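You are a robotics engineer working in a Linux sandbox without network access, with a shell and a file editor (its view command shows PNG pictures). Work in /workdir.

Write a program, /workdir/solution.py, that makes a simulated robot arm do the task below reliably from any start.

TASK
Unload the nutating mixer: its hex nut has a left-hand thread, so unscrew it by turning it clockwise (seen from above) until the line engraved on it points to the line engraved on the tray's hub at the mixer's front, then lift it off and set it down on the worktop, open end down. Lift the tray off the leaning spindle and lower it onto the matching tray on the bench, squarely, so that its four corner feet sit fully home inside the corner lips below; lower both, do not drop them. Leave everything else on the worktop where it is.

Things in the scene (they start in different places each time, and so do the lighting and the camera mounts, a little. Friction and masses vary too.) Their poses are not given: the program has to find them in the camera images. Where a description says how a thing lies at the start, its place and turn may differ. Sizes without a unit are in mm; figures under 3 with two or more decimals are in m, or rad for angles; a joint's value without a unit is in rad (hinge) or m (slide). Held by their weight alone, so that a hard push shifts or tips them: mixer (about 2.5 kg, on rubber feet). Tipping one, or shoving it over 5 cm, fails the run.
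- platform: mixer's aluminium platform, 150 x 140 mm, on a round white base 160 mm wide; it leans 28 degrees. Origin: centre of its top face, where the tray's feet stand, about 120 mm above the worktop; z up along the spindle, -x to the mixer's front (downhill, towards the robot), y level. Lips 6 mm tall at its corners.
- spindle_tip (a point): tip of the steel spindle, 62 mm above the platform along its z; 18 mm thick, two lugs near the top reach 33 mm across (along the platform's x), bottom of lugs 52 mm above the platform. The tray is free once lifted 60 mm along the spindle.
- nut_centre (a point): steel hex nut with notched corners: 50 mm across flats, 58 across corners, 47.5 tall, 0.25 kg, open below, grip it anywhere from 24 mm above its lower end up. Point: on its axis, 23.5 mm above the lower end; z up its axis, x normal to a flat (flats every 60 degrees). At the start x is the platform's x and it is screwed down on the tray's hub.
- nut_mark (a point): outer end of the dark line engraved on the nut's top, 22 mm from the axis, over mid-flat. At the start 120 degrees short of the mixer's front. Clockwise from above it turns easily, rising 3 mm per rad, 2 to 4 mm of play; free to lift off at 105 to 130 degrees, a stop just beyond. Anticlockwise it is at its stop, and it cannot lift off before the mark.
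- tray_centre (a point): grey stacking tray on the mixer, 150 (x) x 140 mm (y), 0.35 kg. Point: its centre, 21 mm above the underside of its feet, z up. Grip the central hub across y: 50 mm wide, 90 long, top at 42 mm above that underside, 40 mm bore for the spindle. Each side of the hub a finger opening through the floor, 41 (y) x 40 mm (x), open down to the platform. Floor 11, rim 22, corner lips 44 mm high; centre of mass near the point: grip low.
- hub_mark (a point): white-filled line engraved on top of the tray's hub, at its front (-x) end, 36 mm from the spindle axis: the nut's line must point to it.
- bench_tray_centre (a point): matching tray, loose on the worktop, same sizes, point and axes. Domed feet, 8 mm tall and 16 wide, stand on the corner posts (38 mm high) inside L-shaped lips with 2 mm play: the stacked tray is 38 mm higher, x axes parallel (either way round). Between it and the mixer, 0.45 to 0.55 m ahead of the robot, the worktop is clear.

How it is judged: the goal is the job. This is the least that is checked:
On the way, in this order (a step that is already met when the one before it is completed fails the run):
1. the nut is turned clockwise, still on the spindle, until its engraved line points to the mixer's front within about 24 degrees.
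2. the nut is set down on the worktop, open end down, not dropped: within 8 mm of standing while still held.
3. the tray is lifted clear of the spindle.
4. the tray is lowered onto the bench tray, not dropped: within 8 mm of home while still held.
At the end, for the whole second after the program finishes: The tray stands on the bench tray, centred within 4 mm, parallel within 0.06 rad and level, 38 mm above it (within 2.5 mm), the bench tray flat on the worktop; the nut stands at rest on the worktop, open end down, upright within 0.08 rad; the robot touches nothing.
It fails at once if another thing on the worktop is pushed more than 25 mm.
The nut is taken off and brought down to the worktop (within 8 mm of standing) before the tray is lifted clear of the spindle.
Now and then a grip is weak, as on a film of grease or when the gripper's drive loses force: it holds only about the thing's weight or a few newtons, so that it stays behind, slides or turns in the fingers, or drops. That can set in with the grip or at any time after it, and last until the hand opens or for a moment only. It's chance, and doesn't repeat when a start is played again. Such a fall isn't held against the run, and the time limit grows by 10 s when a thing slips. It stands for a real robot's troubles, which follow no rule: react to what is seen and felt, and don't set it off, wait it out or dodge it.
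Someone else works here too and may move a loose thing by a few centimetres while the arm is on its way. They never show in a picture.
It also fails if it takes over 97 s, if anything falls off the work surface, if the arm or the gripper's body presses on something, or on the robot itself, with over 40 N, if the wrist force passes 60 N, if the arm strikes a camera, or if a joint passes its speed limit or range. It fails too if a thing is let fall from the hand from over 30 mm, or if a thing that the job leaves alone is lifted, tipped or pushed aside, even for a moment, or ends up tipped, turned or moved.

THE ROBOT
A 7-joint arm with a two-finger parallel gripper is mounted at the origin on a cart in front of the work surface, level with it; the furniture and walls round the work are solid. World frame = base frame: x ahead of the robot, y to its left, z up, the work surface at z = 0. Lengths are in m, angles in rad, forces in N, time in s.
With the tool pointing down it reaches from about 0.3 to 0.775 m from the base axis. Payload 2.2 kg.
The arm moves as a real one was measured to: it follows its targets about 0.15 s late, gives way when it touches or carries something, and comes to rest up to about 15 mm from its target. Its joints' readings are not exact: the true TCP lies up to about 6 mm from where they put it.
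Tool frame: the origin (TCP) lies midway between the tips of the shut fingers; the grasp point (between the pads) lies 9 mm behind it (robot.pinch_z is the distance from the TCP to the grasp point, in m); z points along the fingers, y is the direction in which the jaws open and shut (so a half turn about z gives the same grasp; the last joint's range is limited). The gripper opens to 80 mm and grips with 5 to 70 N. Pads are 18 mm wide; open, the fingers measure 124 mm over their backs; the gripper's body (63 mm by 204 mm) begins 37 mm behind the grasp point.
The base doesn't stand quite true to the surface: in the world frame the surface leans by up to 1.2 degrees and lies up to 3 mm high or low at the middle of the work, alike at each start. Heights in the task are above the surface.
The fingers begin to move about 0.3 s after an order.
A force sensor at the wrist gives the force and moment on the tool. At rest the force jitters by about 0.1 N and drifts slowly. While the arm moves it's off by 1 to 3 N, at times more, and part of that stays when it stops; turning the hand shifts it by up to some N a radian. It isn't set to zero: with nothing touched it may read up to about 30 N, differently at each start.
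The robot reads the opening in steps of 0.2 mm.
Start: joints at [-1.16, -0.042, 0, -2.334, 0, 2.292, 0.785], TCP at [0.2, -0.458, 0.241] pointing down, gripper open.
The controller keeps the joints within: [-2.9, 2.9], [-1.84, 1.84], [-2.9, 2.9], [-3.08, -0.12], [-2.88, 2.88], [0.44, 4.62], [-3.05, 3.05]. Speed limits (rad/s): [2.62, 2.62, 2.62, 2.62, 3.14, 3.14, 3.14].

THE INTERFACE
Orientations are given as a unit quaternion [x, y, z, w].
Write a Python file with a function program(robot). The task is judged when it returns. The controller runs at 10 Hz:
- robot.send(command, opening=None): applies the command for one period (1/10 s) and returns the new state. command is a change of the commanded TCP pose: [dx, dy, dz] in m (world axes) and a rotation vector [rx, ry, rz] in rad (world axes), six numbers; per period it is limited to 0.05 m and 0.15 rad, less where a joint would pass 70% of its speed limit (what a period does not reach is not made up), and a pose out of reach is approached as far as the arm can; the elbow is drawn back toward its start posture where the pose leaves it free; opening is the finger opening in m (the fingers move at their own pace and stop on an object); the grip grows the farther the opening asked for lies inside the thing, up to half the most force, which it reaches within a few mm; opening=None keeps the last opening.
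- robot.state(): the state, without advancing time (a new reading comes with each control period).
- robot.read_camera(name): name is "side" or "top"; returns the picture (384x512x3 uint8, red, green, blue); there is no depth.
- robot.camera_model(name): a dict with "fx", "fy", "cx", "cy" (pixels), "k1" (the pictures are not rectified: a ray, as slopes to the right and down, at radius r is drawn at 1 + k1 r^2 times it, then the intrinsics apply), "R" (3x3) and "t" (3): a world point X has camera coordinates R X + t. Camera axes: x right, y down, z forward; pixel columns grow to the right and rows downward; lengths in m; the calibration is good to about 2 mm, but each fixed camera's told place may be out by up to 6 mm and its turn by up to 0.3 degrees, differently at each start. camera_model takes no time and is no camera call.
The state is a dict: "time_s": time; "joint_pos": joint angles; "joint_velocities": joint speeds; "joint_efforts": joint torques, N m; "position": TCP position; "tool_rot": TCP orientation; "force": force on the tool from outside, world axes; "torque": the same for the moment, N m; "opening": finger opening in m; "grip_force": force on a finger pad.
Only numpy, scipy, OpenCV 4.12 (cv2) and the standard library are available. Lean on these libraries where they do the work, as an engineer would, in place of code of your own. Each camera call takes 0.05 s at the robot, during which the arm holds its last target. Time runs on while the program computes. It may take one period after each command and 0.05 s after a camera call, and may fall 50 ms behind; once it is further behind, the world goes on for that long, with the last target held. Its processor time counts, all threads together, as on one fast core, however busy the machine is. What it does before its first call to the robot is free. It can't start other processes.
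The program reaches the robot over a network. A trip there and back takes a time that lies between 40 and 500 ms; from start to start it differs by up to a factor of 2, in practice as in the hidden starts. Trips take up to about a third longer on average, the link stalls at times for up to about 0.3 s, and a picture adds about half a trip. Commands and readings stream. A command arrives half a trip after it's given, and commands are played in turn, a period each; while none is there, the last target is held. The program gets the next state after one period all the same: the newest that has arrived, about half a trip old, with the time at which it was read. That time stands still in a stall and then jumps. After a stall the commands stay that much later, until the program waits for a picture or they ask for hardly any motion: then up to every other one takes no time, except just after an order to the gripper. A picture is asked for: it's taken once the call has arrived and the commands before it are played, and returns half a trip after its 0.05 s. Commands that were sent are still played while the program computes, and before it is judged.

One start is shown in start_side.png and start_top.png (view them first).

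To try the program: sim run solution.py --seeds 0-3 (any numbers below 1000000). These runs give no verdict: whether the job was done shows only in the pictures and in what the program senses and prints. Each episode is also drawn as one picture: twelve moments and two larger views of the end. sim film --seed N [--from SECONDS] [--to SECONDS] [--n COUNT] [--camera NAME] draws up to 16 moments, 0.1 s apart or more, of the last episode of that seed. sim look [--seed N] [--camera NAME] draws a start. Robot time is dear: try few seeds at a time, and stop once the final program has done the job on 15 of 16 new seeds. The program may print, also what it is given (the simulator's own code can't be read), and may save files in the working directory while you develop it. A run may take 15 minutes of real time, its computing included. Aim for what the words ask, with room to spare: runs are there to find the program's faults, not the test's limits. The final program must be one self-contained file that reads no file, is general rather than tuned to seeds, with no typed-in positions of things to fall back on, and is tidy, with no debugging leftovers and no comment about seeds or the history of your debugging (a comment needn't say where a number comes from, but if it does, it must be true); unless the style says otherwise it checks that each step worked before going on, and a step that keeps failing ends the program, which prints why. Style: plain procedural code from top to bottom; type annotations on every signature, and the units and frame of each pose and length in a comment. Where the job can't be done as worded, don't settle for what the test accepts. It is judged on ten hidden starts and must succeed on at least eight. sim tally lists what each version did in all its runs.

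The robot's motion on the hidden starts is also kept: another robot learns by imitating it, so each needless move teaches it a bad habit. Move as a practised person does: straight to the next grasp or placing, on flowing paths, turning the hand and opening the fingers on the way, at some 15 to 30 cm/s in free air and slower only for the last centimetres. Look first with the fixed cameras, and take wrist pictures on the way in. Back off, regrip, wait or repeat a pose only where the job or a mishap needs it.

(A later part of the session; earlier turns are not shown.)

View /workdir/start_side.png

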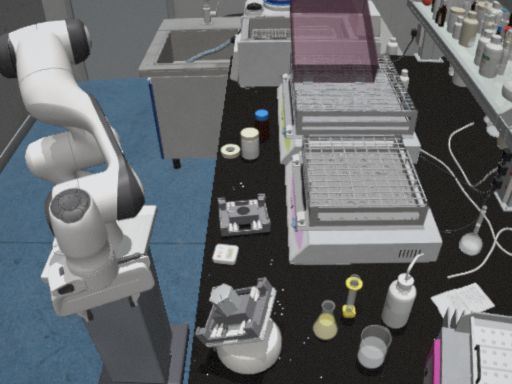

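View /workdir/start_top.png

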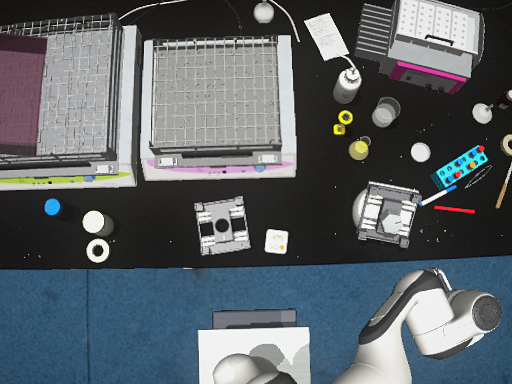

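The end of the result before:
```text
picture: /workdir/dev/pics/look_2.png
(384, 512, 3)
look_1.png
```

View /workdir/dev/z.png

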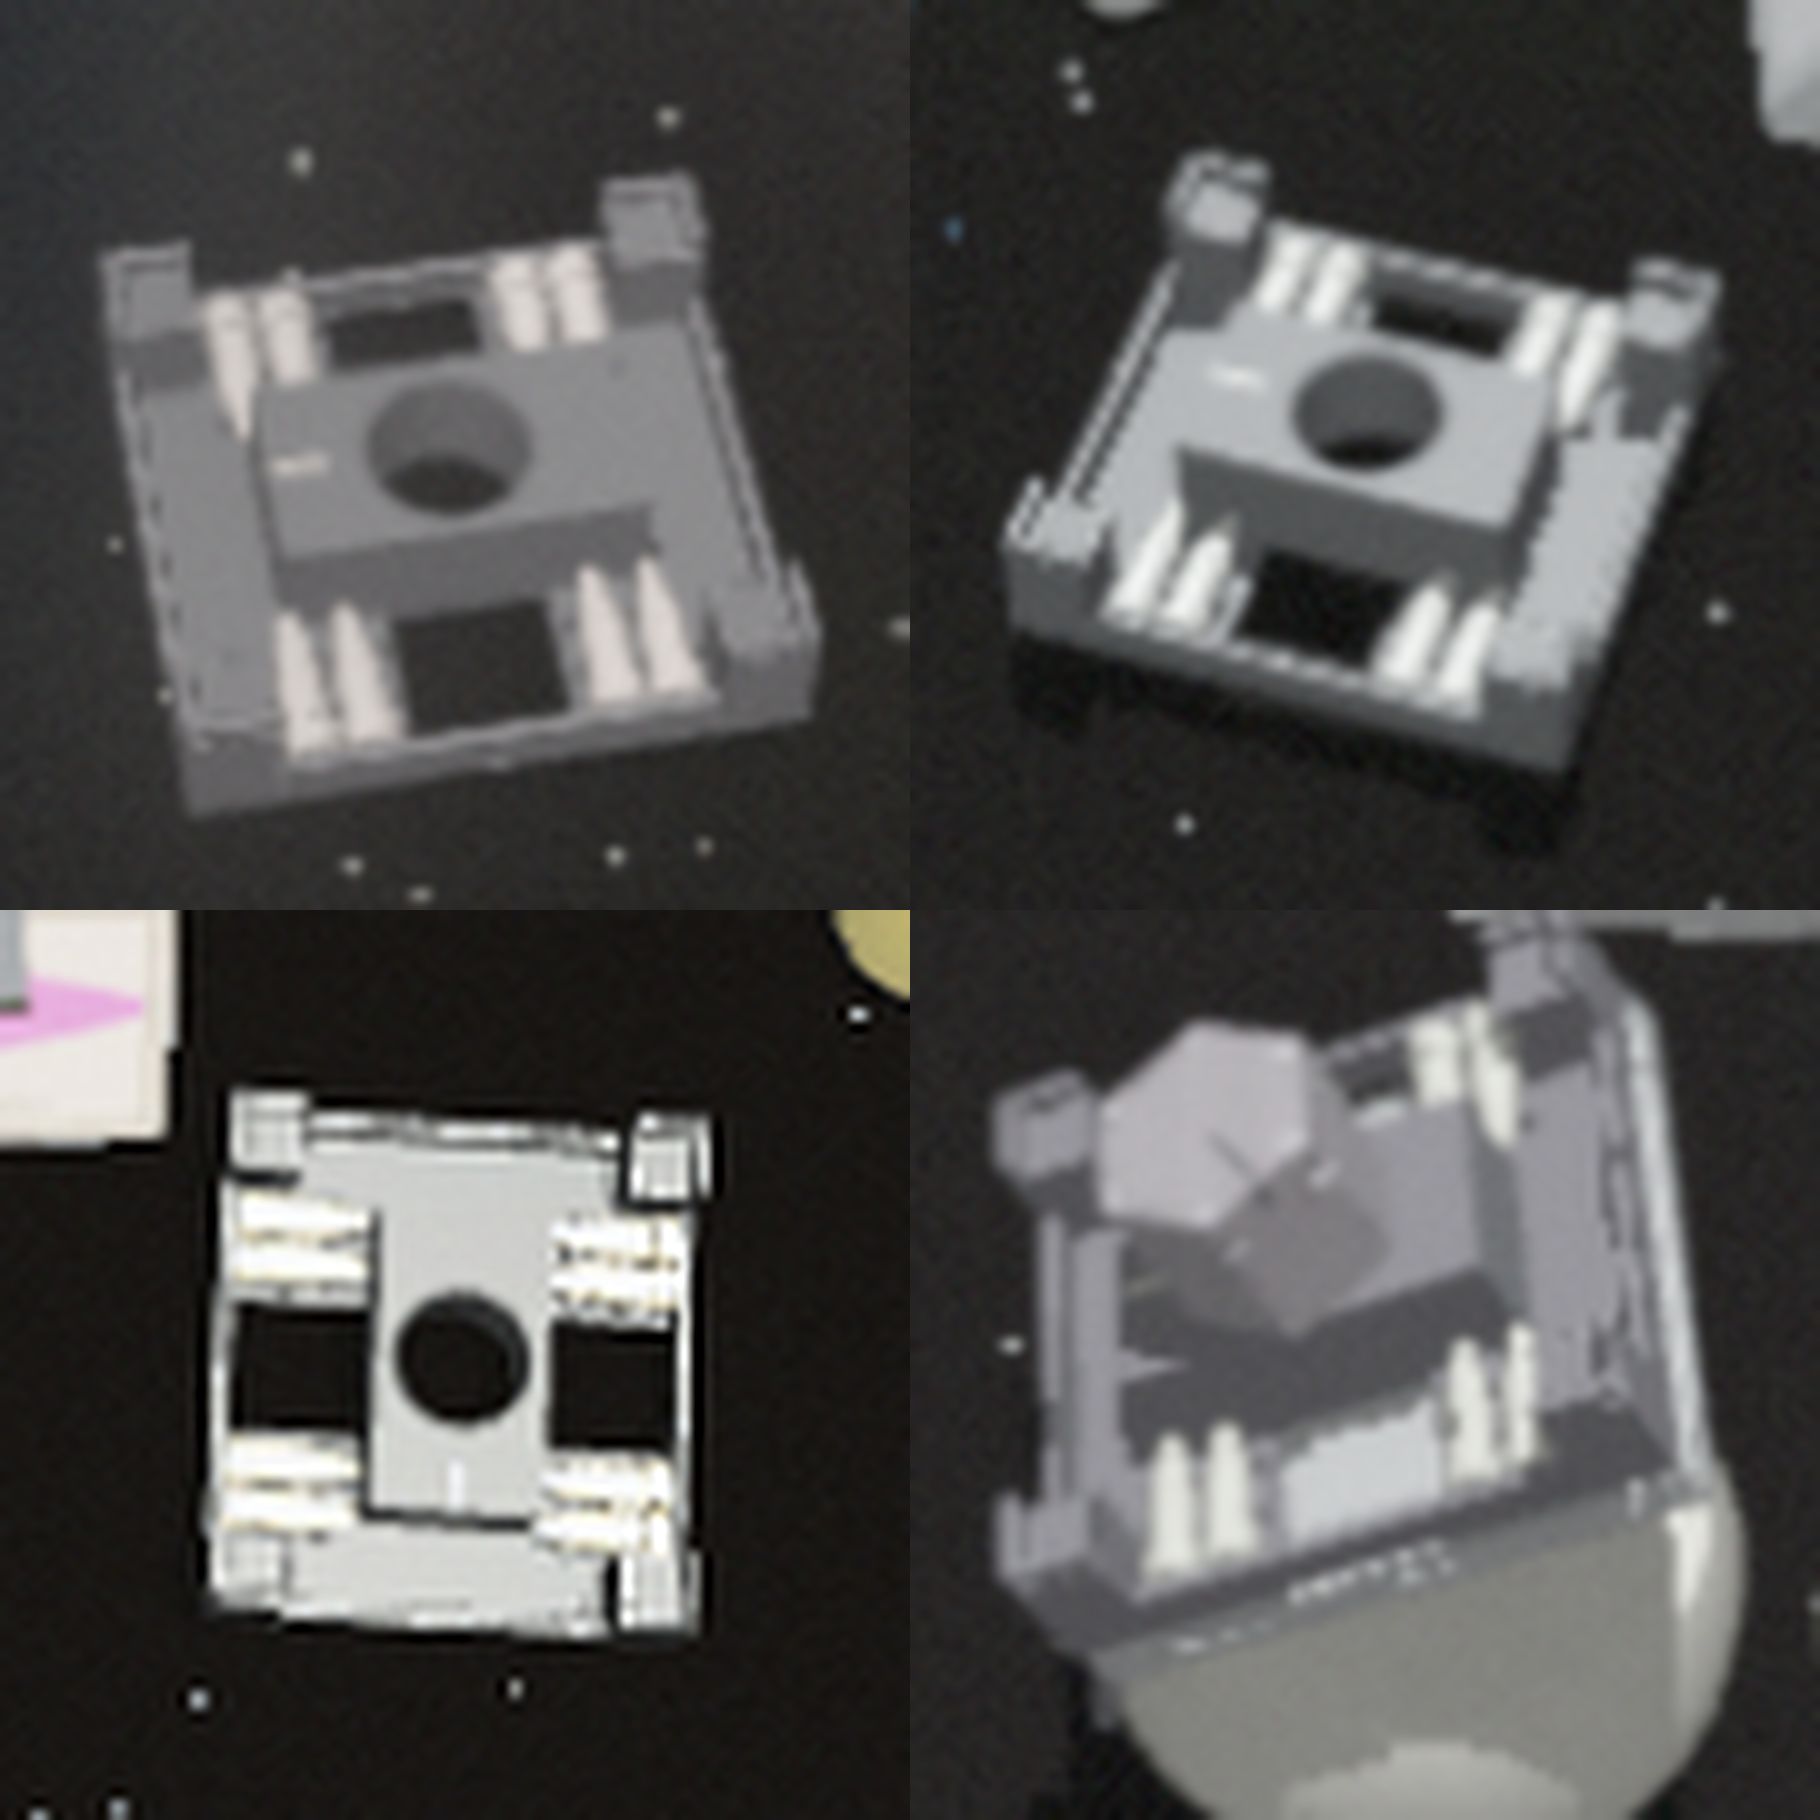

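```bash
cd /workdir/dev; rm -rf pics; cat > vis.py <<'E'
import itertools
import cv2
import numpy as np
from scipy.spatial import ConvexHull
from scipy.spatial.transform import Rotation as Rot
cv2.setNumThreads(1)
Array=np.ndarray
GREY, TUBE, ALU, STEEL, WHITE, BLACK = range(6)
ALBEDO=np.array([.5,.9,.8,.65,.8,.1])
LEAN=np.radians(28)
def solid(points, material):
    points=np.asarray(points,float)/1000
    planes=np.unique(ConvexHull(points).equations.round(6),axis=0)
    return {'points':points,'planes':planes.astype(np.float32),'material':material}
def box(x,y,z,material): return solid(list(itertools.product(x,y,z)),material)
def ring(r,n,phase=0.):
    a=phase+np.arange(n)*2*np.pi/n
    return r*np.c_[np.cos(a),np.sin(a)]
def tray_model(P={}):
    g=lambda k,v:P.get(k,v)
    parts=[]
    w=g('rim',3.5); post=g('post',23); lip=g('lip',3); bot=g('bot',8)
    for s in (-1,1):
        parts+=[box((s*20,s*75),(-70,70),(bot,11),GREY),
                box((s*(75-w),s*75),(-70,70),(bot,22),GREY),
                box((-75,75),(s*(70-w),s*70),(bot,22),GREY)]
    for sx,sy in itertools.product((-1,1),repeat=2):
        px=(sx*(75-post),sx*75); py=(sy*(70-post),sy*70)
        parts+=[box(px,py,(bot,38),GREY),box((sx*(75-lip),sx*75),py,(38,44),GREY),box(px,(sy*(70-lip),sy*70),(38,44),GREY)]
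        for x in (g('t1',29),g('t2',44)):
            parts.append(solid([(sx*x+a,sy*y,g('tz',16.5)+b) for y,r in ((g('y0',26),g('r0',1.5)),(g('y1',44),g('r',5.4)),(g('y2',66),g('r',5.4))) for a,b in ring(r,8)],TUBE))
    ang=np.radians([0,29.05,60,90,120,150.95,180,209.05,240,270,300,330.95,360])
    d=np.c_[np.cos(ang),np.sin(ang)]
    outer=d/np.abs(d/(45,25)).max(1,keepdims=True)
    for i in range(12):
        parts.append(solid([(*p,z) for p in (*(g('bore',20.4)*d[i:i+2]),*outer[i:i+2]) for z in (bot,42)],GREY))
    return parts
def nut_model(z0=0):
    return [solid([(*p,z) for p in ring(28.87,6,np.pi/6) for z in (z0,z0+47.5)],STEEL)]
def platform_model(P={}):
    g=lambda k,v:P.get(k,v)
    return [box((-g('px',77),g('px',77)),(-g('py',72),g('py',72)),(-g('pt',5),0),ALU)]
def pose(R,p):
    T=np.eye(4);T[:3,:3]=R;T[:3,3]=p;return T
def make_camera(m):
    c=dict(m);c['R']=np.asarray(m['R']);c['t']=np.asarray(m['t'])
    c['K']=np.array([[m['fx'],0,m['cx']],[0,m['fy'],m['cy']],[0,0,1]]);c['eye']=-c['R'].T@c['t']
    return c
def project(c,X):
    Y=X@c['R'].T+c['t']; s=Y[...,:2]/Y[...,2:]
    return s*(1+c['k1']*(s*s).sum(-1,keepdims=True))*(c['fx'],c['fy'])+(c['cx'],c['cy'])
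def rays(c,uv):
    d=(uv-np.float32((c['cx'],c['cy'])))/np.float32((c['fx'],c['fy']));r2=d[...,0]**2+d[...,1]**2;k=np.ones_like(r2)
    for _ in range(5): k=1/(1+np.float32(c['k1'])*r2*k*k)
    return np.stack([d[...,0]*k,d[...,1]*k,np.ones_like(k)],-1)@c['R'].astype(np.float32)
def window(c,parts,T,margin):
    uv=project(c,np.vstack([p['points'] for p in parts])@T[:3,:3].T+T[:3,3])
    lo=np.clip(np.floor(uv.min(0))-margin,0,(510,382)).astype(int);hi=np.clip(np.ceil(uv.max(0))+margin,lo+2,(512,384)).astype(int)
    return lo,hi
def render(c,bodies,lo,hi,ss=2):
    w,h=(hi-lo)*ss
    u,v=np.meshgrid(np.arange(w,dtype=np.float32),np.arange(h,dtype=np.float32))
    D=rays(c,(np.stack([u,v],-1)+.5)/ss-.5+lo.astype(np.float32))
    depth=np.full((h,w),9,np.float32);face=np.zeros((h,w),np.int32)
    table=[np.array([[0,0,0,-1,-1]],float)];count=1
    for b,(parts,T) in enumerate(bodies):
        R=T[:3,:3];eye=(R.T@(c['eye']-T[:3,3])).astype(np.float32)
        Db=np.ascontiguousarray((D@R.astype(np.float32)).transpose(2,0,1))
        px=(project(c,np.vstack([p['points'] for p in parts])@R.T+T[:3,3])-lo+.5)*ss
        st=np.cumsum([0]+[len(p['points']) for p in parts[:-1]])
        A=np.clip(np.minimum.reduceat(px,st)-1,0,(w,h)).astype(int);B=np.clip(np.maximum.reduceat(px,st)+2,0,(w,h)).astype(int)
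        for p,(x0,y0),(x1,y1) in zip(parts,A,B):
            if x1<=x0 or y1<=y0: continue
            N=p['planes'][:,:3];off=N@eye+p['planes'][:,3];front=off>0
            inv=-(N/off[:,None])@Db[:,y0:y1,x0:x1].reshape(3,-1)
            f=inv[front];near=f.min(0);far=np.maximum(inv[~front].max(0),1e-3)
            sub=depth[y0:y1,x0:x1]
            hit=((near>far)&(near*sub.ravel()>1)).reshape(sub.shape);hf=hit.ravel()
            sub[hit]=1/near[hf];face[y0:y1,x0:x1][hit]=count+f[:,hf].argmin(0)
            n=N[front];table.append(np.c_[n,np.full(len(n),p['material']),np.full(len(n),b)]);count+=len(n)
    return face,np.vstack(table),depth,D
def shrink(a,ss=2): return cv2.resize(a,None,fx=1/ss,fy=1/ss,interpolation=cv2.INTER_AREA)
def blur(a,s): return cv2.GaussianBlur(a,(0,0),s)
def template(c,bodies,sigma,margin=5):
    lo,hi=window(c,*bodies[0],margin)
    face,tab,depth,D=render(c,bodies,lo,hi)
    n=tab[:,:3];lit=np.c_[np.maximum(n,0),np.maximum(-n,0)]**2
    cols=[tab[:,3]<0]+[lit[:,k]*((tab[:,3]==m)&(tab[:,4]==0)) for m in np.unique(tab[tab[:,4]==0,3]) for k in range(6)]
    cols=np.array(cols,np.float32).T;cols=cols[:,cols.any(0)]
    F=blur(shrink(cols[face]),sigma)
    body=tab[:,4].astype(np.int8)[face]
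    own=np.where(body==0,depth,9).astype(np.float32)
    near=cv2.erode(own,np.ones((5,5),np.uint8));near=np.where(near<9,near,cv2.erode(own,np.ones((4*margin-3,)*2,np.uint8)))[::2,::2]
    use=(near<9)&(blur(shrink((body>0).astype(np.float32)),sigma+.5)<.05)
    v,u=np.nonzero(use)
    X=c['eye']+D[::2,::2][use]*near[use,None]
    return dict(uv=np.c_[u,v]+lo,F=F[use].astype(float),X=X,lo=lo,hi=hi)
def sample(im,uv):
    return cv2.remap(im,uv[None].astype(np.float32),None,cv2.INTER_LINEAR,borderMode=cv2.BORDER_REPLICATE)[0]
def fit(cams,imgs,parts,Ts,others=lambda k:[],sigmas=(2,1,.7),tilt_sd=1e-4,dbg=None):
    Ts=[T.copy() for T in Ts];R0=Ts[0][:3,:3].copy();n=len(cams)
    for sigma in sigmas:
        S=[]
        for k,(c,im,T) in enumerate(zip(cams,imgs,Ts)):
            t=template(c,[(parts,T)]+others(k),np.hypot(sigma,.5))
            g=blur(im,sigma);t['im']=np.dstack([g,cv2.Sobel(g,-1,1,0,ksize=1)/2,cv2.Sobel(g,-1,0,1,ksize=1)/2])
            X=t['X'];p=T[:3,3];view=p-c['eye'];view/=np.linalg.norm(view)
            t['axes']=np.linalg.svd(view[None])[2][1:]
            b=project(c,X)
            t['J']=np.stack([project(c,X+1e-4*np.cross(e,X-p))-b for e in np.eye(3)]+[project(c,X+1e-4*e)-b for e in t['axes']],-1)/1e-4
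            t['w']=np.ones(len(X));t['idx']=np.r_[0:3,3+2*k,4+2*k];S.append(t)
        x=np.zeros(3+2*n);prior=np.diag(np.r_[tilt_sd**-2,tilt_sd**-2,1,np.full(2*n,1e3)])
        base=np.r_[Rot.from_matrix(Ts[0][:3,:3]@R0.T).as_rotvec(),np.zeros(2*n)]
        for it in range(6):
            H=prior.copy();gr=prior@(x+base)
            for t in S:
                s=sample(t['im'],t['uv']+t['J']@x[t['idx']]);F=t['F'];Fw=F*t['w'][:,None]
                J=s[:,1:2]*t['J'][:,0]+s[:,2:3]*t['J'][:,1]
                Y=np.c_[s[:,0],J];co=np.linalg.solve(Fw.T@F+1e-2*np.eye(F.shape[1]),Fw.T@Y);Y=Y-F@co
                r=Y[:,0];J=Y[:,1:];sd=1.48*np.median(np.abs(r))+2
                t['w']=1/(1+(r/(2*sd))**2);Jw=J*(t['w']/sd**2/20)[:,None]
                H[np.ix_(t['idx'],t['idx'])]+=Jw.T@J;gr[t['idx']]+=Jw.T@r
                t['pred']=F@co[:,0];t['obs']=s[:,0];t['score']=1-np.abs(r).mean()/np.abs(s[:,0]-np.median(s[:,0])).mean()
            x-=np.linalg.solve(H,gr)
        for T,t in zip(Ts,S):
            T[:3,:3]=Rot.from_rotvec(x[:3]).as_matrix()@T[:3,:3];T[:3,3]+=x[t['idx'][3:]]@t['axes']
    if dbg is not None:
        for t in S:
            o=np.zeros((3,110,110),np.float32);u,v=np.clip(t['uv']-t['lo'],0,109).T
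            o[0,v,u]=t['obs'];o[1,v,u]=t['pred'];o[2,v,u]=128+2*(t['obs']-t['pred']);dbg.append(np.hstack(o))
    return Ts,[t['score'] for t in S]
def grey(im): return cv2.cvtColor(np.float32(im),cv2.COLOR_RGB2GRAY)
def rz(a): return Rot.from_euler('z',a).as_matrix()
def search(c,im,parts,tilt,z,yaws):
    res=.004;xs=np.arange(.25,.80,res);ys=np.arange(-.6,.6,res)
    G=np.stack(np.meshgrid(xs,ys,[z],indexing='ij'),-1)[:,:,0]
    def high(a): return a-blur(a,4)
    flat=high(cv2.remap(blur(im,.7),project(c,G).astype(np.float32),None,cv2.INTER_LINEAR))
    best=(-1,);k=24;o=np.arange(-k,k+1)*res;O=np.stack(np.meshgrid(o,o,[0],indexing='ij'),-1)[:,:,0]
    for yaw in yaws:
        T=pose(rz(yaw)@Rot.from_euler('y',-tilt).as_matrix(),(.5,0,z))
        lo,hi=window(c,parts,T,2)
        face,tab,_,_=render(c,[(parts,T)],lo,hi,1)
        val=np.where(tab[:,3]<0,.08,ALBEDO[tab[:,3].astype(int)]*(.5+.5*tab[:,2])).astype(np.float32)
        t=high(cv2.remap(blur(val[face],.8),(project(c,O+T[:3,3])-lo).astype(np.float32),None,cv2.INTER_LINEAR,borderValue=.08))
        _,s,_,(j,i)=cv2.minMaxLoc(cv2.matchTemplate(flat,t,cv2.TM_CCOEFF_NORMED))
        if s>best[0]: best=(s,pose(T[:3,:3],G[i+k,j+k]))
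    return best
def fuse(cams,Ts,z=None,zsd=.003,sd=.004):
    A=np.zeros((3,3));b=np.zeros(3)
    for c,T in zip(cams,Ts):
        v=T[:3,3]-c['eye'];v/=np.linalg.norm(v);P=(np.eye(3)-np.outer(v,v))/sd**2;A+=P;b+=P@T[:3,3]
    if z is not None: A[2,2]+=zsd**-2;b[2]+=z/zsd**2
    return np.linalg.solve(A,b)
E
cat > t1.py <<'E'
from vis import *
import pickle,time
np.set_printoptions(precision=1,suppress=True,linewidth=200)
TR=tray_model();MX=TR+nut_model(42)+platform_model()
out={};db={0:[],1:[]}
for s in range(12):
    d=pickle.load(open(f's{s}.pkl','rb'));cams=[make_camera(d[n+'_m']) for n in('top','side')];ims=[grey(d[n][0]) for n in('top','side')]
    for k,(parts,tilt,z) in enumerate(((TR,0,0),(MX,LEAN,.12))):
        t0=time.process_time()
        sc,T=search(cams[0],ims[0],parts,tilt,z,np.radians(np.arange(-30,31,10)));t1=time.process_time()
        Ts,q=fit(cams[:1],ims[:1],parts,[T],sigmas=(2,))
        Ts,q=fit(cams,ims,parts,Ts*2,tilt_sd=.03,dbg=db[k]);out[s,k]=Ts
        p=fuse(cams,Ts)
        print(s,k,round(sc,2),np.array(q)*100,p*1000,(Ts[0]-Ts[1])[:3,3]*1000,Rot.from_matrix(Ts[0][:3,:3]).as_euler('ZYX',degrees=True),'n',np.degrees(Ts[0][:2,2]),round(t1-t0,2),round(time.process_time()-t1,2))
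pickle.dump(out,open('poses.pkl','wb'))
for k in db: cv2.imwrite(f'z{k}.png',cv2.resize(np.vstack([np.hstack(db[k][2*i:2*i+2]) for i in (0,2,3,7,8,10)]),None,fx=3,fy=3,interpolation=cv2.INTER_CUBIC))
E
OMP_NUM_THREADS=1 OPENBLAS_NUM_THREADS=1 python3 t1.py
```

View /workdir/dev/z0.png

View /workdir/dev/z1.png

```text
0 0 0.84 [86.1 79.2] [ 505.2 -126.4    3.9] [ 6.4 -1.4 -1.6] [ 9.  -0.2  1.2] n [ 0.  -1.2] 0.05 0.16
0 1 0.47 [59.  15.9] [498.2 218.8 121.8] [-3.8 -1.8 -2.2] [-17.1 -26.7   0.1] n [-24.6   7.5] 0.04 0.15
1 0 0.83 [89.2 88.3] [457.4 285.9  -7. ] [-6.2  1.9  2.4] [-3.7  0.4  1.6] n [ 0.3 -1.6] 0.03 0.13
1 1 0.46 [70.2 36.9] [ 489.8 -172.6  104.7] [-7.6  7.6  6.9] [ 14.9 -27.7   1.2] n [-25.5  -8. ] 0.04 0.2
2 0 0.88 [86.6 85.7] [ 478.2 -233.7    3.7] [ 0.7 -2.3 -2.2] [-17.8   0.1   1.3] n [-0.3 -1.3] 0.04 0.16
2 1 0.44 [53.2 50.9] [473.4 299.2 132.3] [ 4.8 -4.7 -7.8] [-14.3 -27.5   1.5] n [-26.    5.1] 0.03 0.13
3 0 0.8 [90.  75.6] [483.8 279.3   2. ] [-3.6 -1.4 -2.3] [-13.6   0.4   1.2] n [ 0.1 -1.2] 0.04 0.1
3 1 0.56 [74.  55.7] [ 554.3 -350.3  116.8] [-2.4  1.2  0.1] [  2.6 -27.4   0.4] n [-26.4  -1.6] 0.04 0.16
4 0 0.83 [91.4 90.4] [ 489.7 -234.2   -7.4] [-4.8  3.5  2.2] [-13.1   0.5   1.7] n [ 0.1 -1.8] 0.04 0.13
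4 1 0.6 [76.9 45.1] [462.3 183.5 121.5] [-0.2 -0.8 -1.4] [-14.9 -27.1   0.5] n [-25.3   6.2] 0.05 0.15
5 0 0.9 [92.8 88.1] [458.4 203.7  12. ] [ 4.1 -4.5 -6.7] [-18.4   0.9   1.6] n [ 0.3 -1.8] 0.04 0.15
5 1 0.7 [80.  50.7] [ 431.8 -204.7  119.1] [1.4 1.1 0.1] [ -8.  -27.4   1.3] n [-26.3   2.4] 0.06 0.2
6 0 0.84 [90.1 84.8] [ 468.7 -157.     6.7] [-4.5 -4.4 -3.8] [-6.8 -0.1  1. ] n [-0.2 -1. ] 0.05 0.16
6 1 0.57 [73.  38.1] [425.4 224.3 126.6] [-2.7 -4.  -5. ] [ -4.3 -26.8   0.1] n [-25.8   1.9] 0.05 0.18
7 0 0.75 [60.8 32.4] [542.4 245.4   9.3] [ 5.7 -3.7 -5. ] [12.9 -1.4  0.6] n [-1.3 -1. ] 0.05 0.14
7 1 0.61 [75.2 56.7] [ 507.2 -293.5  118.8] [ 5.3  1.1 -0.2] [ -9.9 -27.4   1.4] n [-26.2   3.1] 0.05 0.18
8 0 0.74 [90.5 88.4] [ 513.1 -220.4   -7.4] [-2.   4.1  2.9] [-5.2  0.4  1.1] n [ 0.3 -1.1] 0.04 0.12
8 1 0.54 [69.3 41.5] [419.4 336.4 117.5] [0.6 0.6 1.1] [  9.5 -27.1   0.8] n [-25.6  -5.1] 0.04 0.13
9 0 0.73 [65.9 48.8] [528.3 110.4  10.8] [15.2 -3.1 -4.2] [16.6 -0.6  1.3] n [-0.2 -1.4] 0.04 0.11
9 1 0.55 [68.6 44.3] [ 557.3 -295.3  118.2] [9.6 2.7 1.5] [  9.1 -27.8   0.8] n [-26.3  -5. ] 0.04 0.16
10 0 0.77 [90.1 88.2] [ 506.5 -330.4    3.4] [ 1.1 -3.1 -2.6] [13.6 -0.   1.3] n [ 0.3 -1.3] 0.05 0.12
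10 1 0.38 [ 6.9 11.9] [669.5 -45.5 109.7] [-8.1 11.4  4.2] [ -0.3 -31.3  -0.9] n [-29.7   1.1] 0.03 0.17
11 0 0.7 [81.5 80.5] [ 550.5 -285.    -0.8] [-10.6  -1.5  -1.7] [-14.7   0.2   1.4] n [-0.1 -1.4] 0.05 0.17
11 1 0.37 [ 1.8 10.7] [682.7 -51.5 111.7] [-3.2  5.9  2.8] [  0.9 -30.   -1.1] n [-28.6   0.6] 0.05 0.18
[ WARN:0@6.305] global loadsave.cpp:1063 imwrite_ Unsupported depth image for selected encoder is fallbacked to CV_8U.
```

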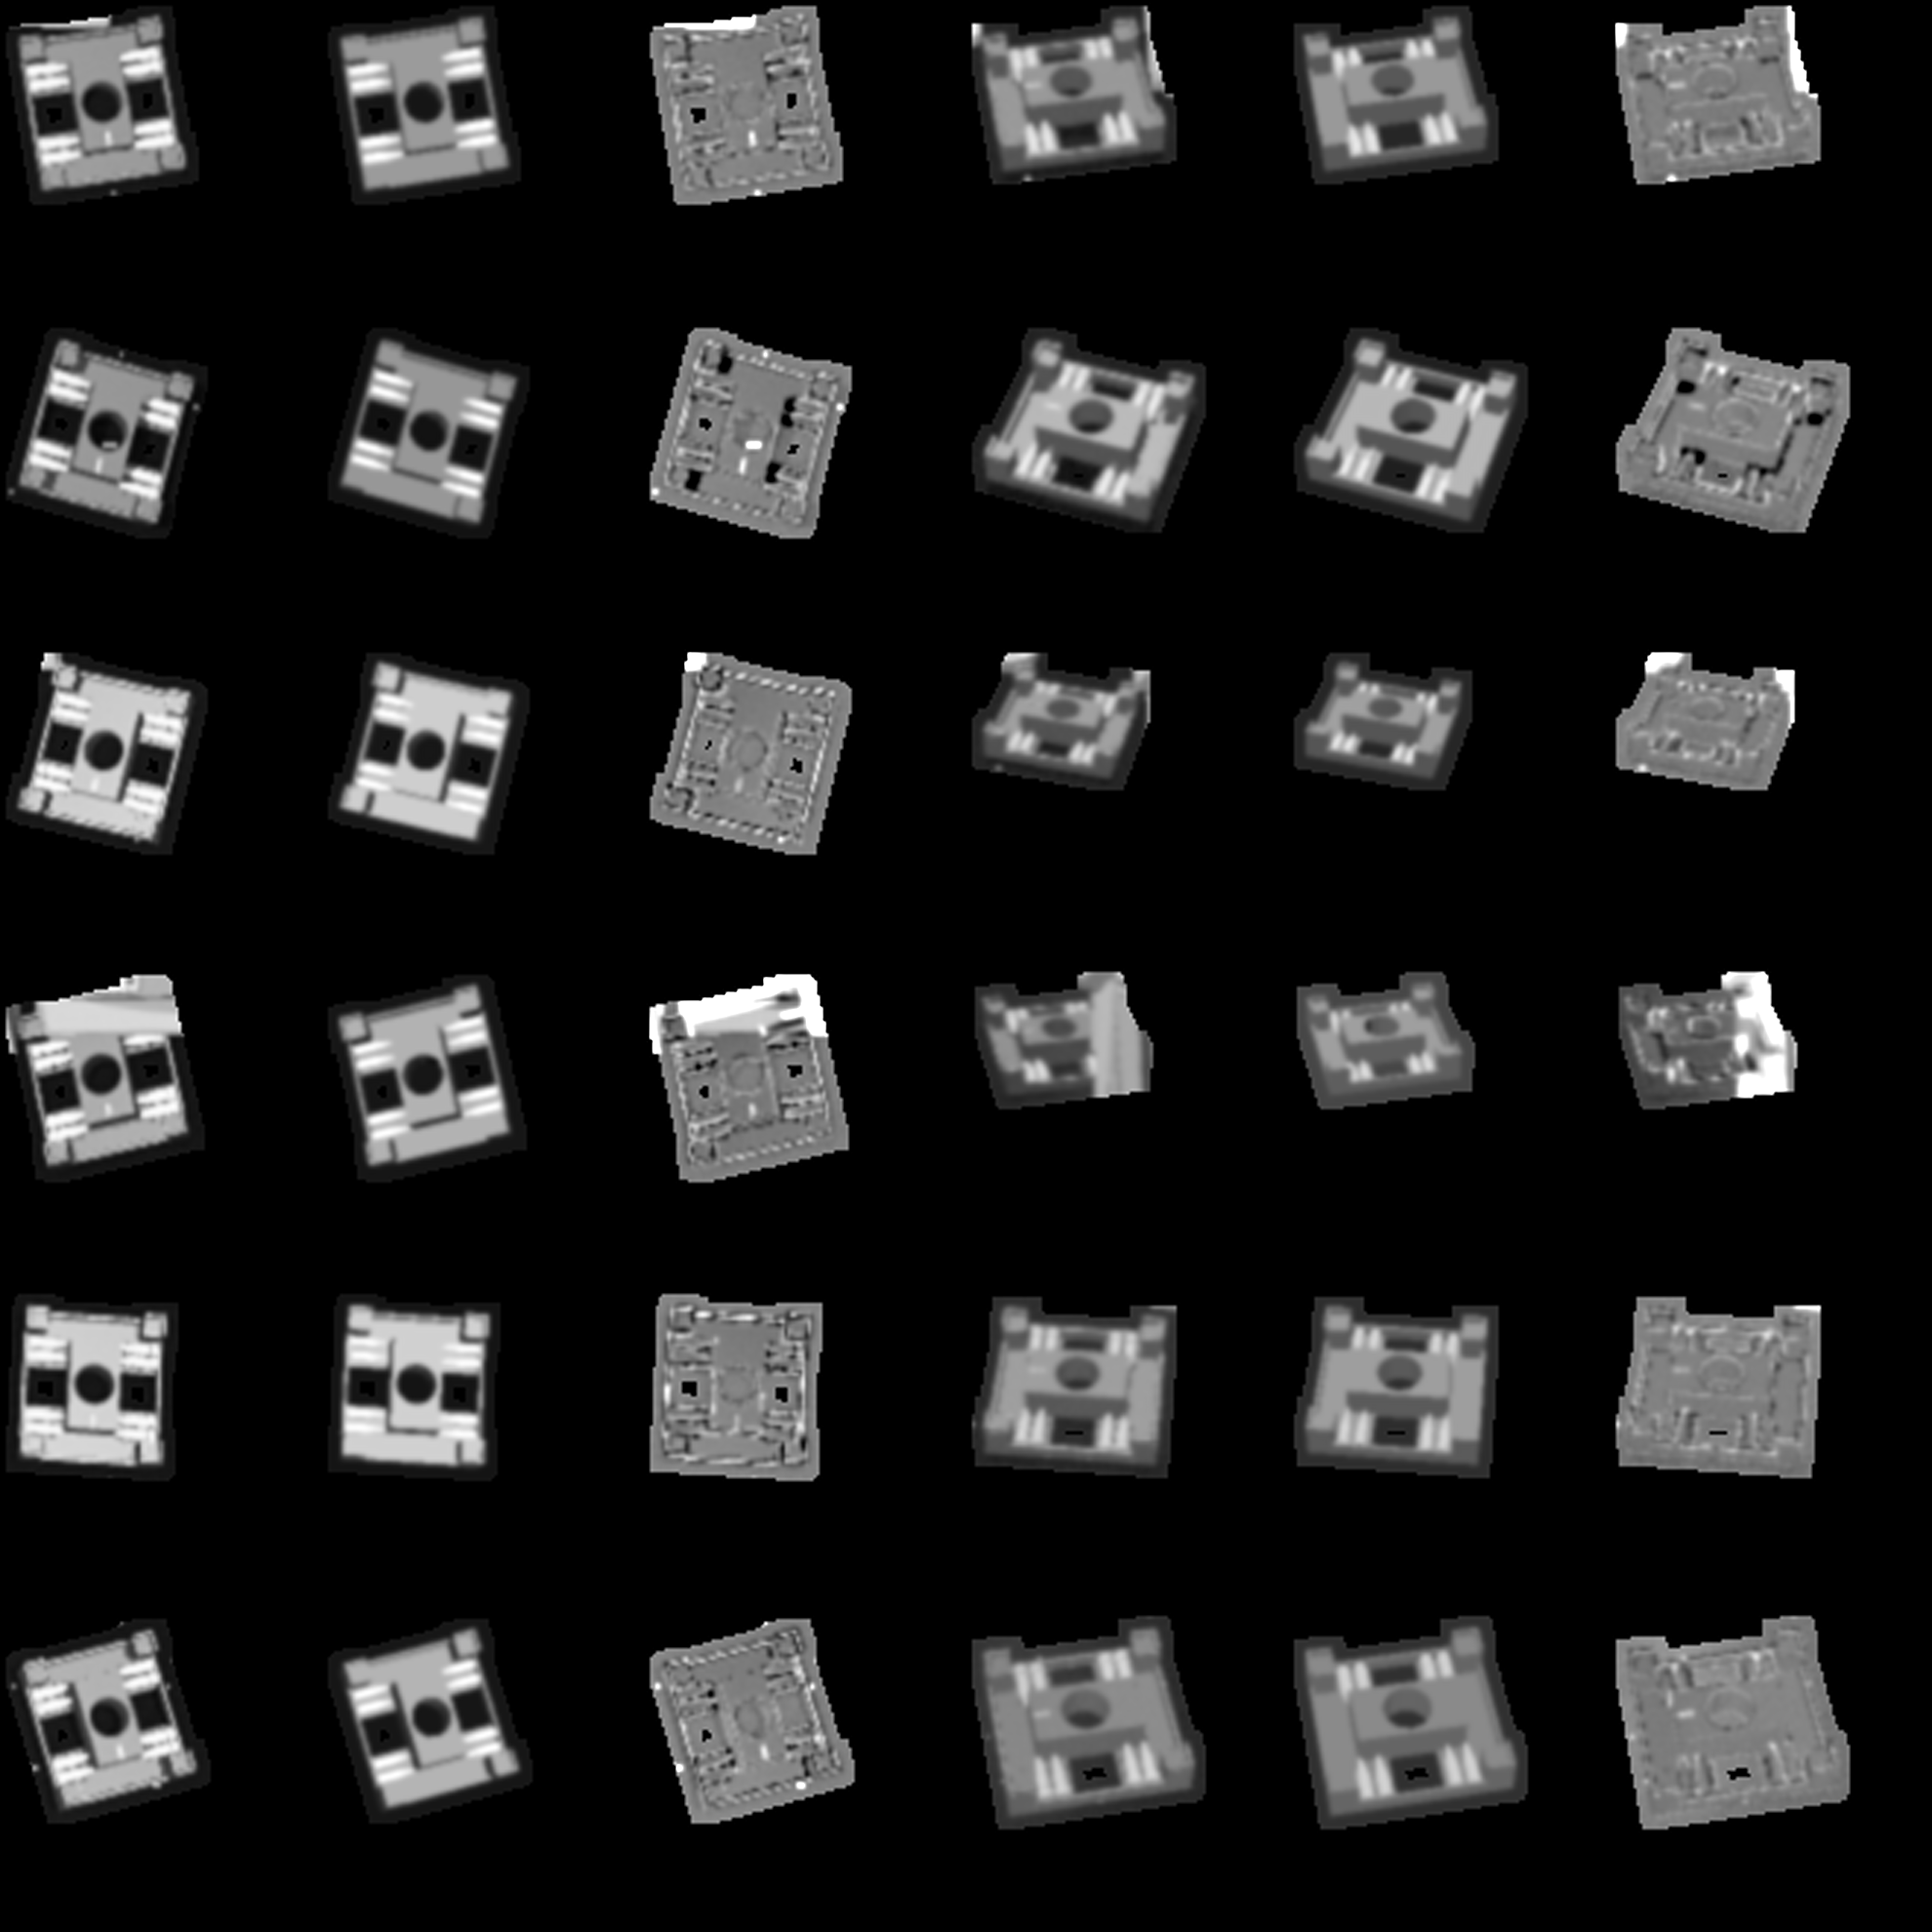

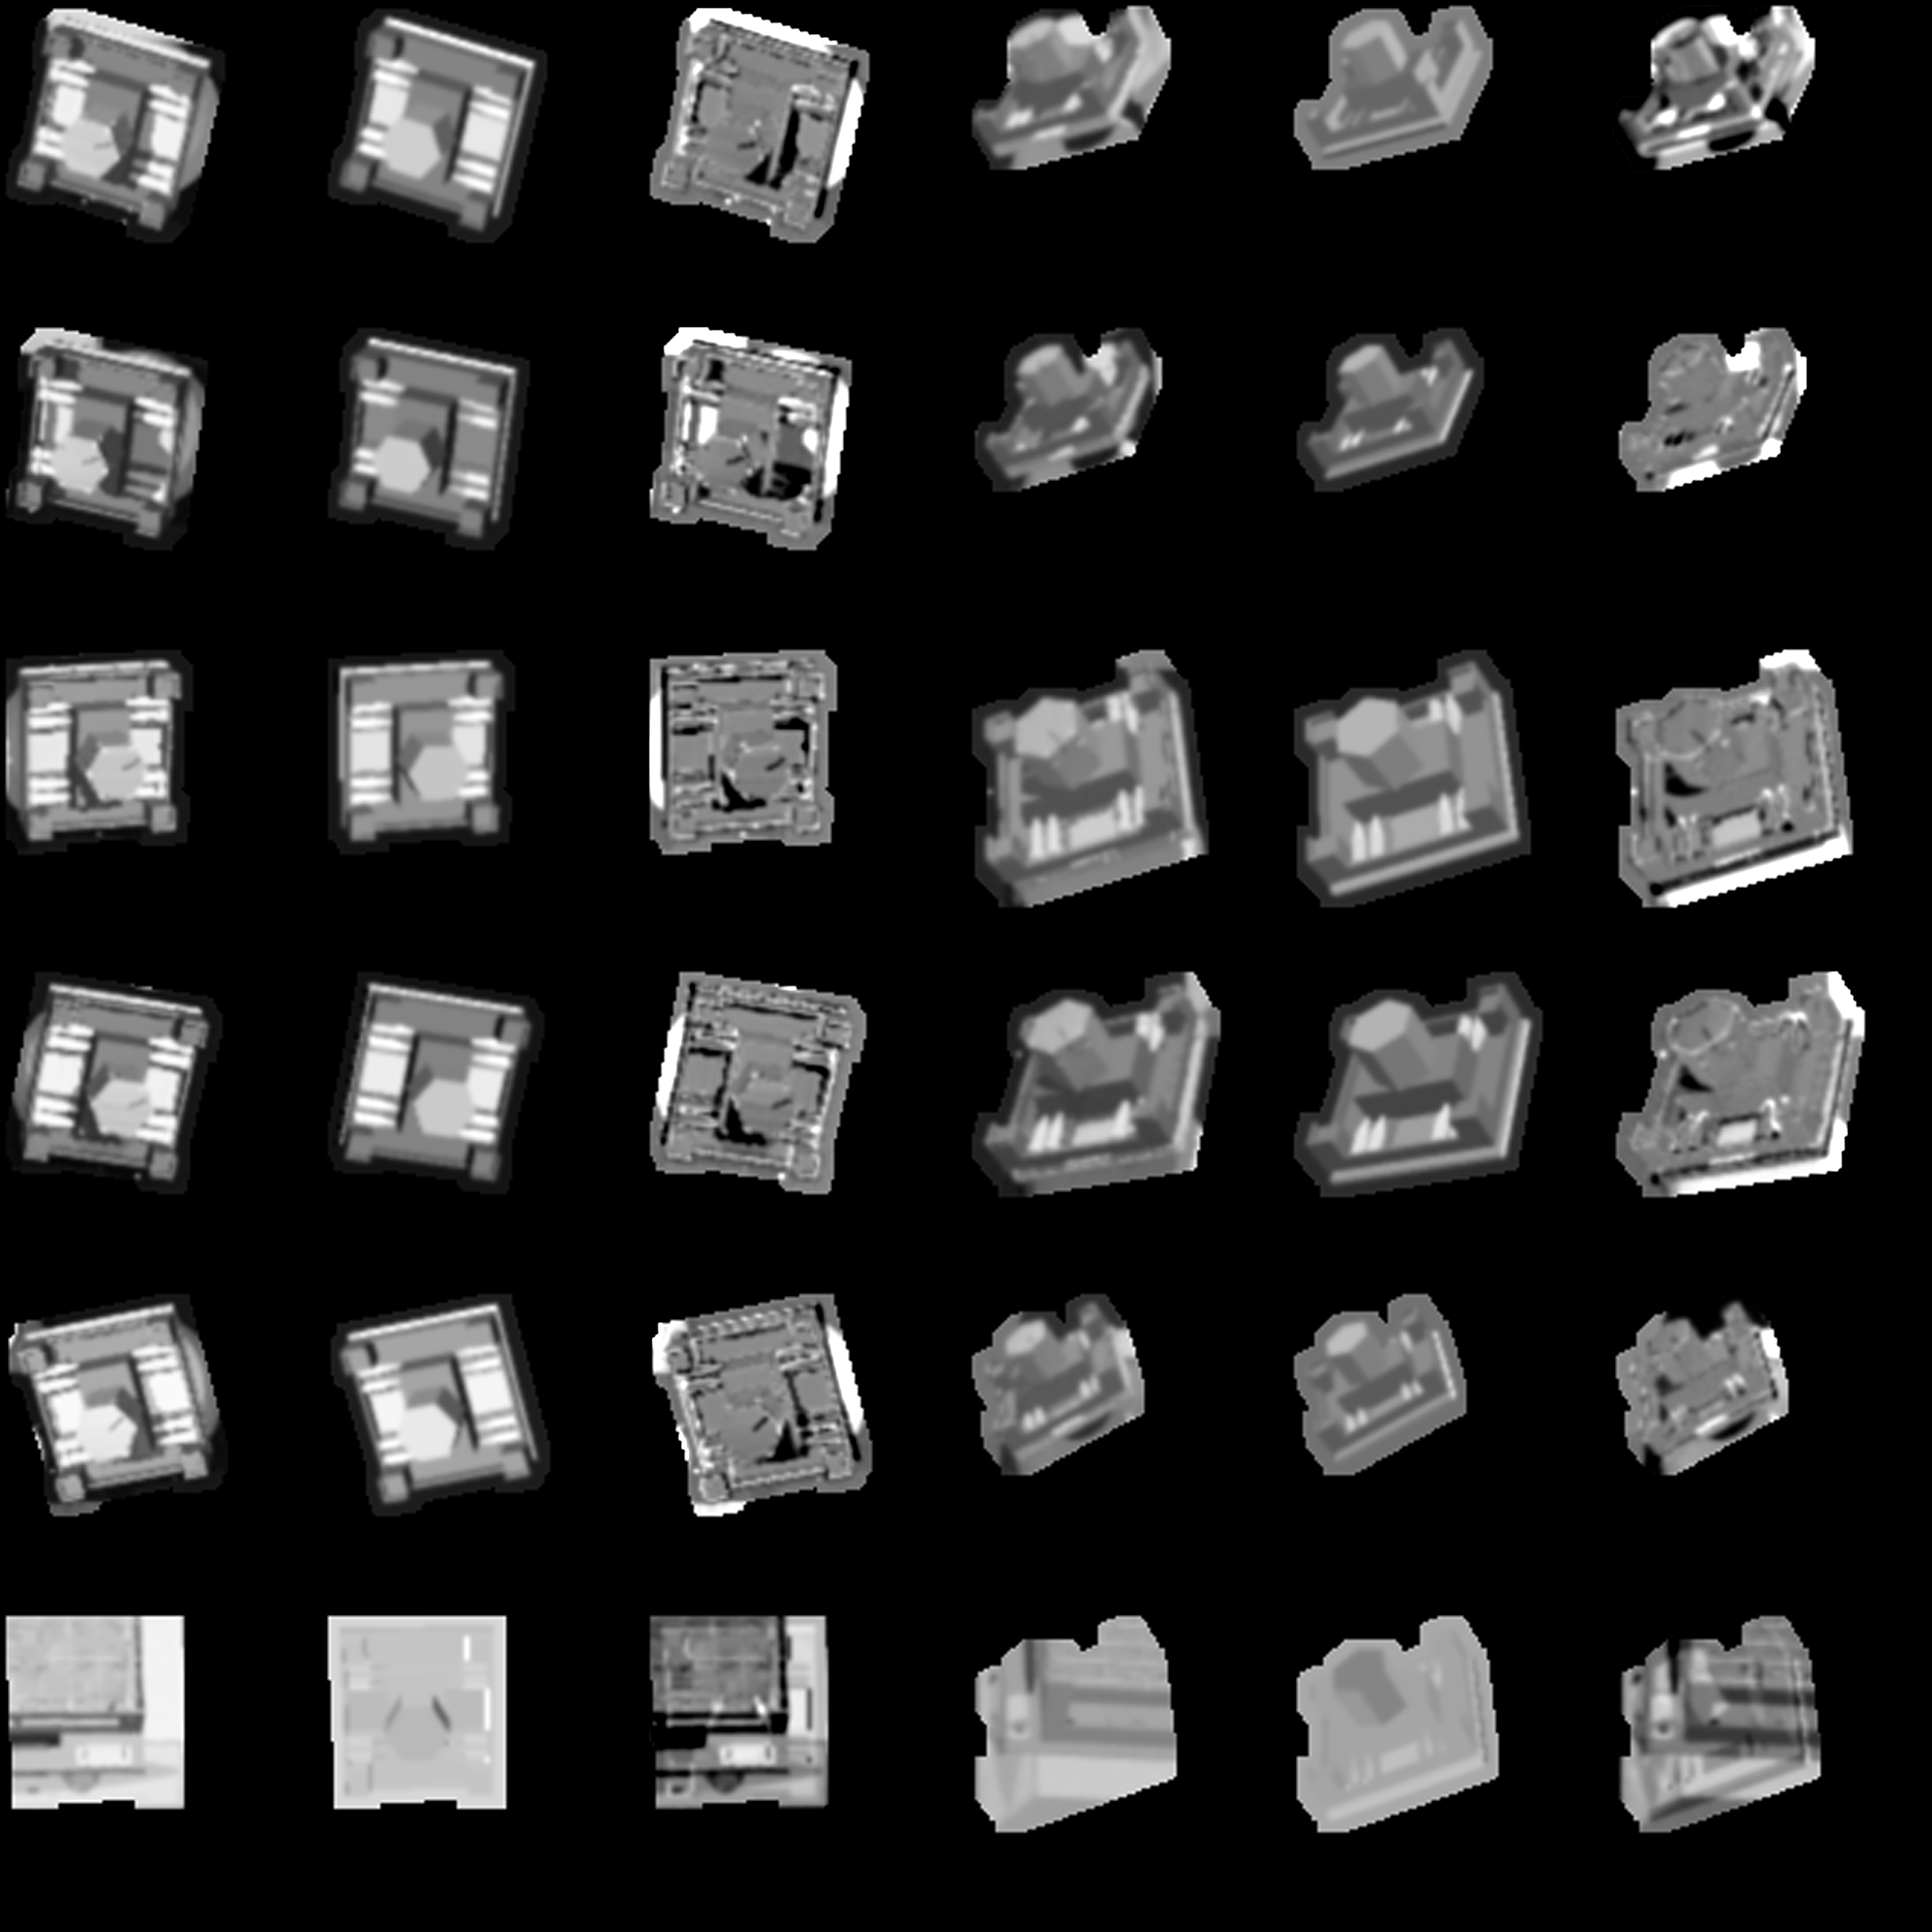

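```bash
cd /workdir/dev; (cat vis.py; cat <<'E'
import pickle
def program(robot):
    cams=[make_camera(robot.camera_model(n)) for n in('top','side')]
    ims=[grey(robot.read_camera(n)) for n in('top','side')]
    TR=tray_model();MX=TR+nut_model(42)+platform_model()
    sc,T=search(cams[0],ims[0],MX,LEAN,.12,np.radians(np.arange(-30,31,10)))
    Ts,q=fit(cams[:1],ims[:1],MX,[T],sigmas=(2,));Ts,q=fit(cams,ims,MX,Ts*2,tilt_sd=.03)
    M=pose(Ts[0][:3,:3],fuse(cams,Ts,.12))
    s=robot.state();C=[pose(Rot.from_quat(s['tool_rot']).as_matrix(),s['position'])];log=[];pics=[];tag=['']
    def send(T,o=None):
        d=np.r_[T[:3,3]-C[0][:3,3],Rot.from_matrix(T[:3,:3]@C[0][:3,:3].T).as_rotvec()]
        s=robot.send(d,o);C[0]=T;log.append((tag[0],T,s));return s
    def go(T,n,o=None,hold=0):
        A=C[0];rv=Rot.from_matrix(T[:3,:3]@A[:3,:3].T).as_rotvec()
        for i in range(1,n+1):
            u=i/n;u=u*u*(3-2*u)
            send(pose(Rot.from_rotvec(rv*u).as_matrix()@A[:3,:3],A[:3,3]+u*(T[:3,3]-A[:3,3])),o)
        for i in range(hold): send(T,o)
    def snap(): pics.append((tag[0],[robot.read_camera(n) for n in('top','side')],robot.state()))
    off=np.zeros(3)
    def G(h,a,d=(0,0,0)): 
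        T=M@pose(rz(np.radians(a-90))@np.diag([1,-1,-1.]),np.array([0,0,h])+np.array(d)/1000);T[:3,3]+=off;return T
    tag[0]='fly';go(G(.17,120),25,hold=10)
    tag[0]='pre';go(G(.11,120),8,hold=10);snap()
    for d in [(2,0,0),(4,0,0),(6,0,0),(4,0,0),(2,0,0),(0,0,0),(0,3,0),(0,6,0),(0,3,0),(0,0,0)]:
        tag[0]='step';go(G(.11,120,d),1,hold=7)
    off+=G(.11,120)[:3,3]-log[-1][2]['position']
    tag[0]='down';go(G(.067,120),10,hold=8);snap()
    tag[0]='close';go(C[0],1,.04,hold=15);snap()
    for d in [(4,0,0),(0,0,0),(-4,0,0),(0,0,0),(0,4,0),(0,0,0),(0,-4,0),(0,0,0),(0,0,-4),(0,0,0)]:
        tag[0]='push';go(G(.067,120,d),2,hold=6)
    tag[0]='turn'
    for i in range(1,31):
        u=i/30;u=u*u*(3-2*u);send(G(.067+.0063*u,120-118*u))
    go(C[0],1,hold=8);snap()
    tag[0]='lift';go(G(.13,2),12,hold=8);snap()
    pickle.dump(dict(log=log,pics=pics,M=M,Ts=Ts,cams=cams,ims=ims),open(f'/workdir/dev/e1_{int(M[0,3]*1e3)}.pkl','wb'))
E
) > e1.py; cd ..; sim run dev/e1.py --seeds 4-5; ls dev pics
```

```text
seed 4: ran (34.53 s, 0.13 s of it while the program computed)
  peaks (forces smoothed over 0.04 s; joint_speed as a share of its limit): {'wrist_N': 13.52, 'joint_speed': 0.69}
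seed 5: ran (34.65 s, 0.14 s of it while the program computed)
  peaks (forces smoothed over 0.04 s; joint_speed as a share of its limit): {'wrist_N': 9.35, 'joint_speed': 0.33}
seed 4 drawn, picture: /workdir/pics/film_15_4.png
seed 5 drawn, picture: /workdir/pics/film_15_5.png
2 run
dev:
e1.py
e1_431.pkl
e1_462.pkl
grab.log
grab.py
poses.pkl
s0.pkl
s1.pkl
s10.pkl
s11.pkl
s2.pkl
s3.pkl
s4.pkl
s5.pkl
s6.pkl
s7.pkl
s8.pkl
s9.pkl
t1.py
vis.py
z.png
z0.png
z1.png
z2.png

pics:
film_15_4.png
film_15_5.png
look_1.png
```

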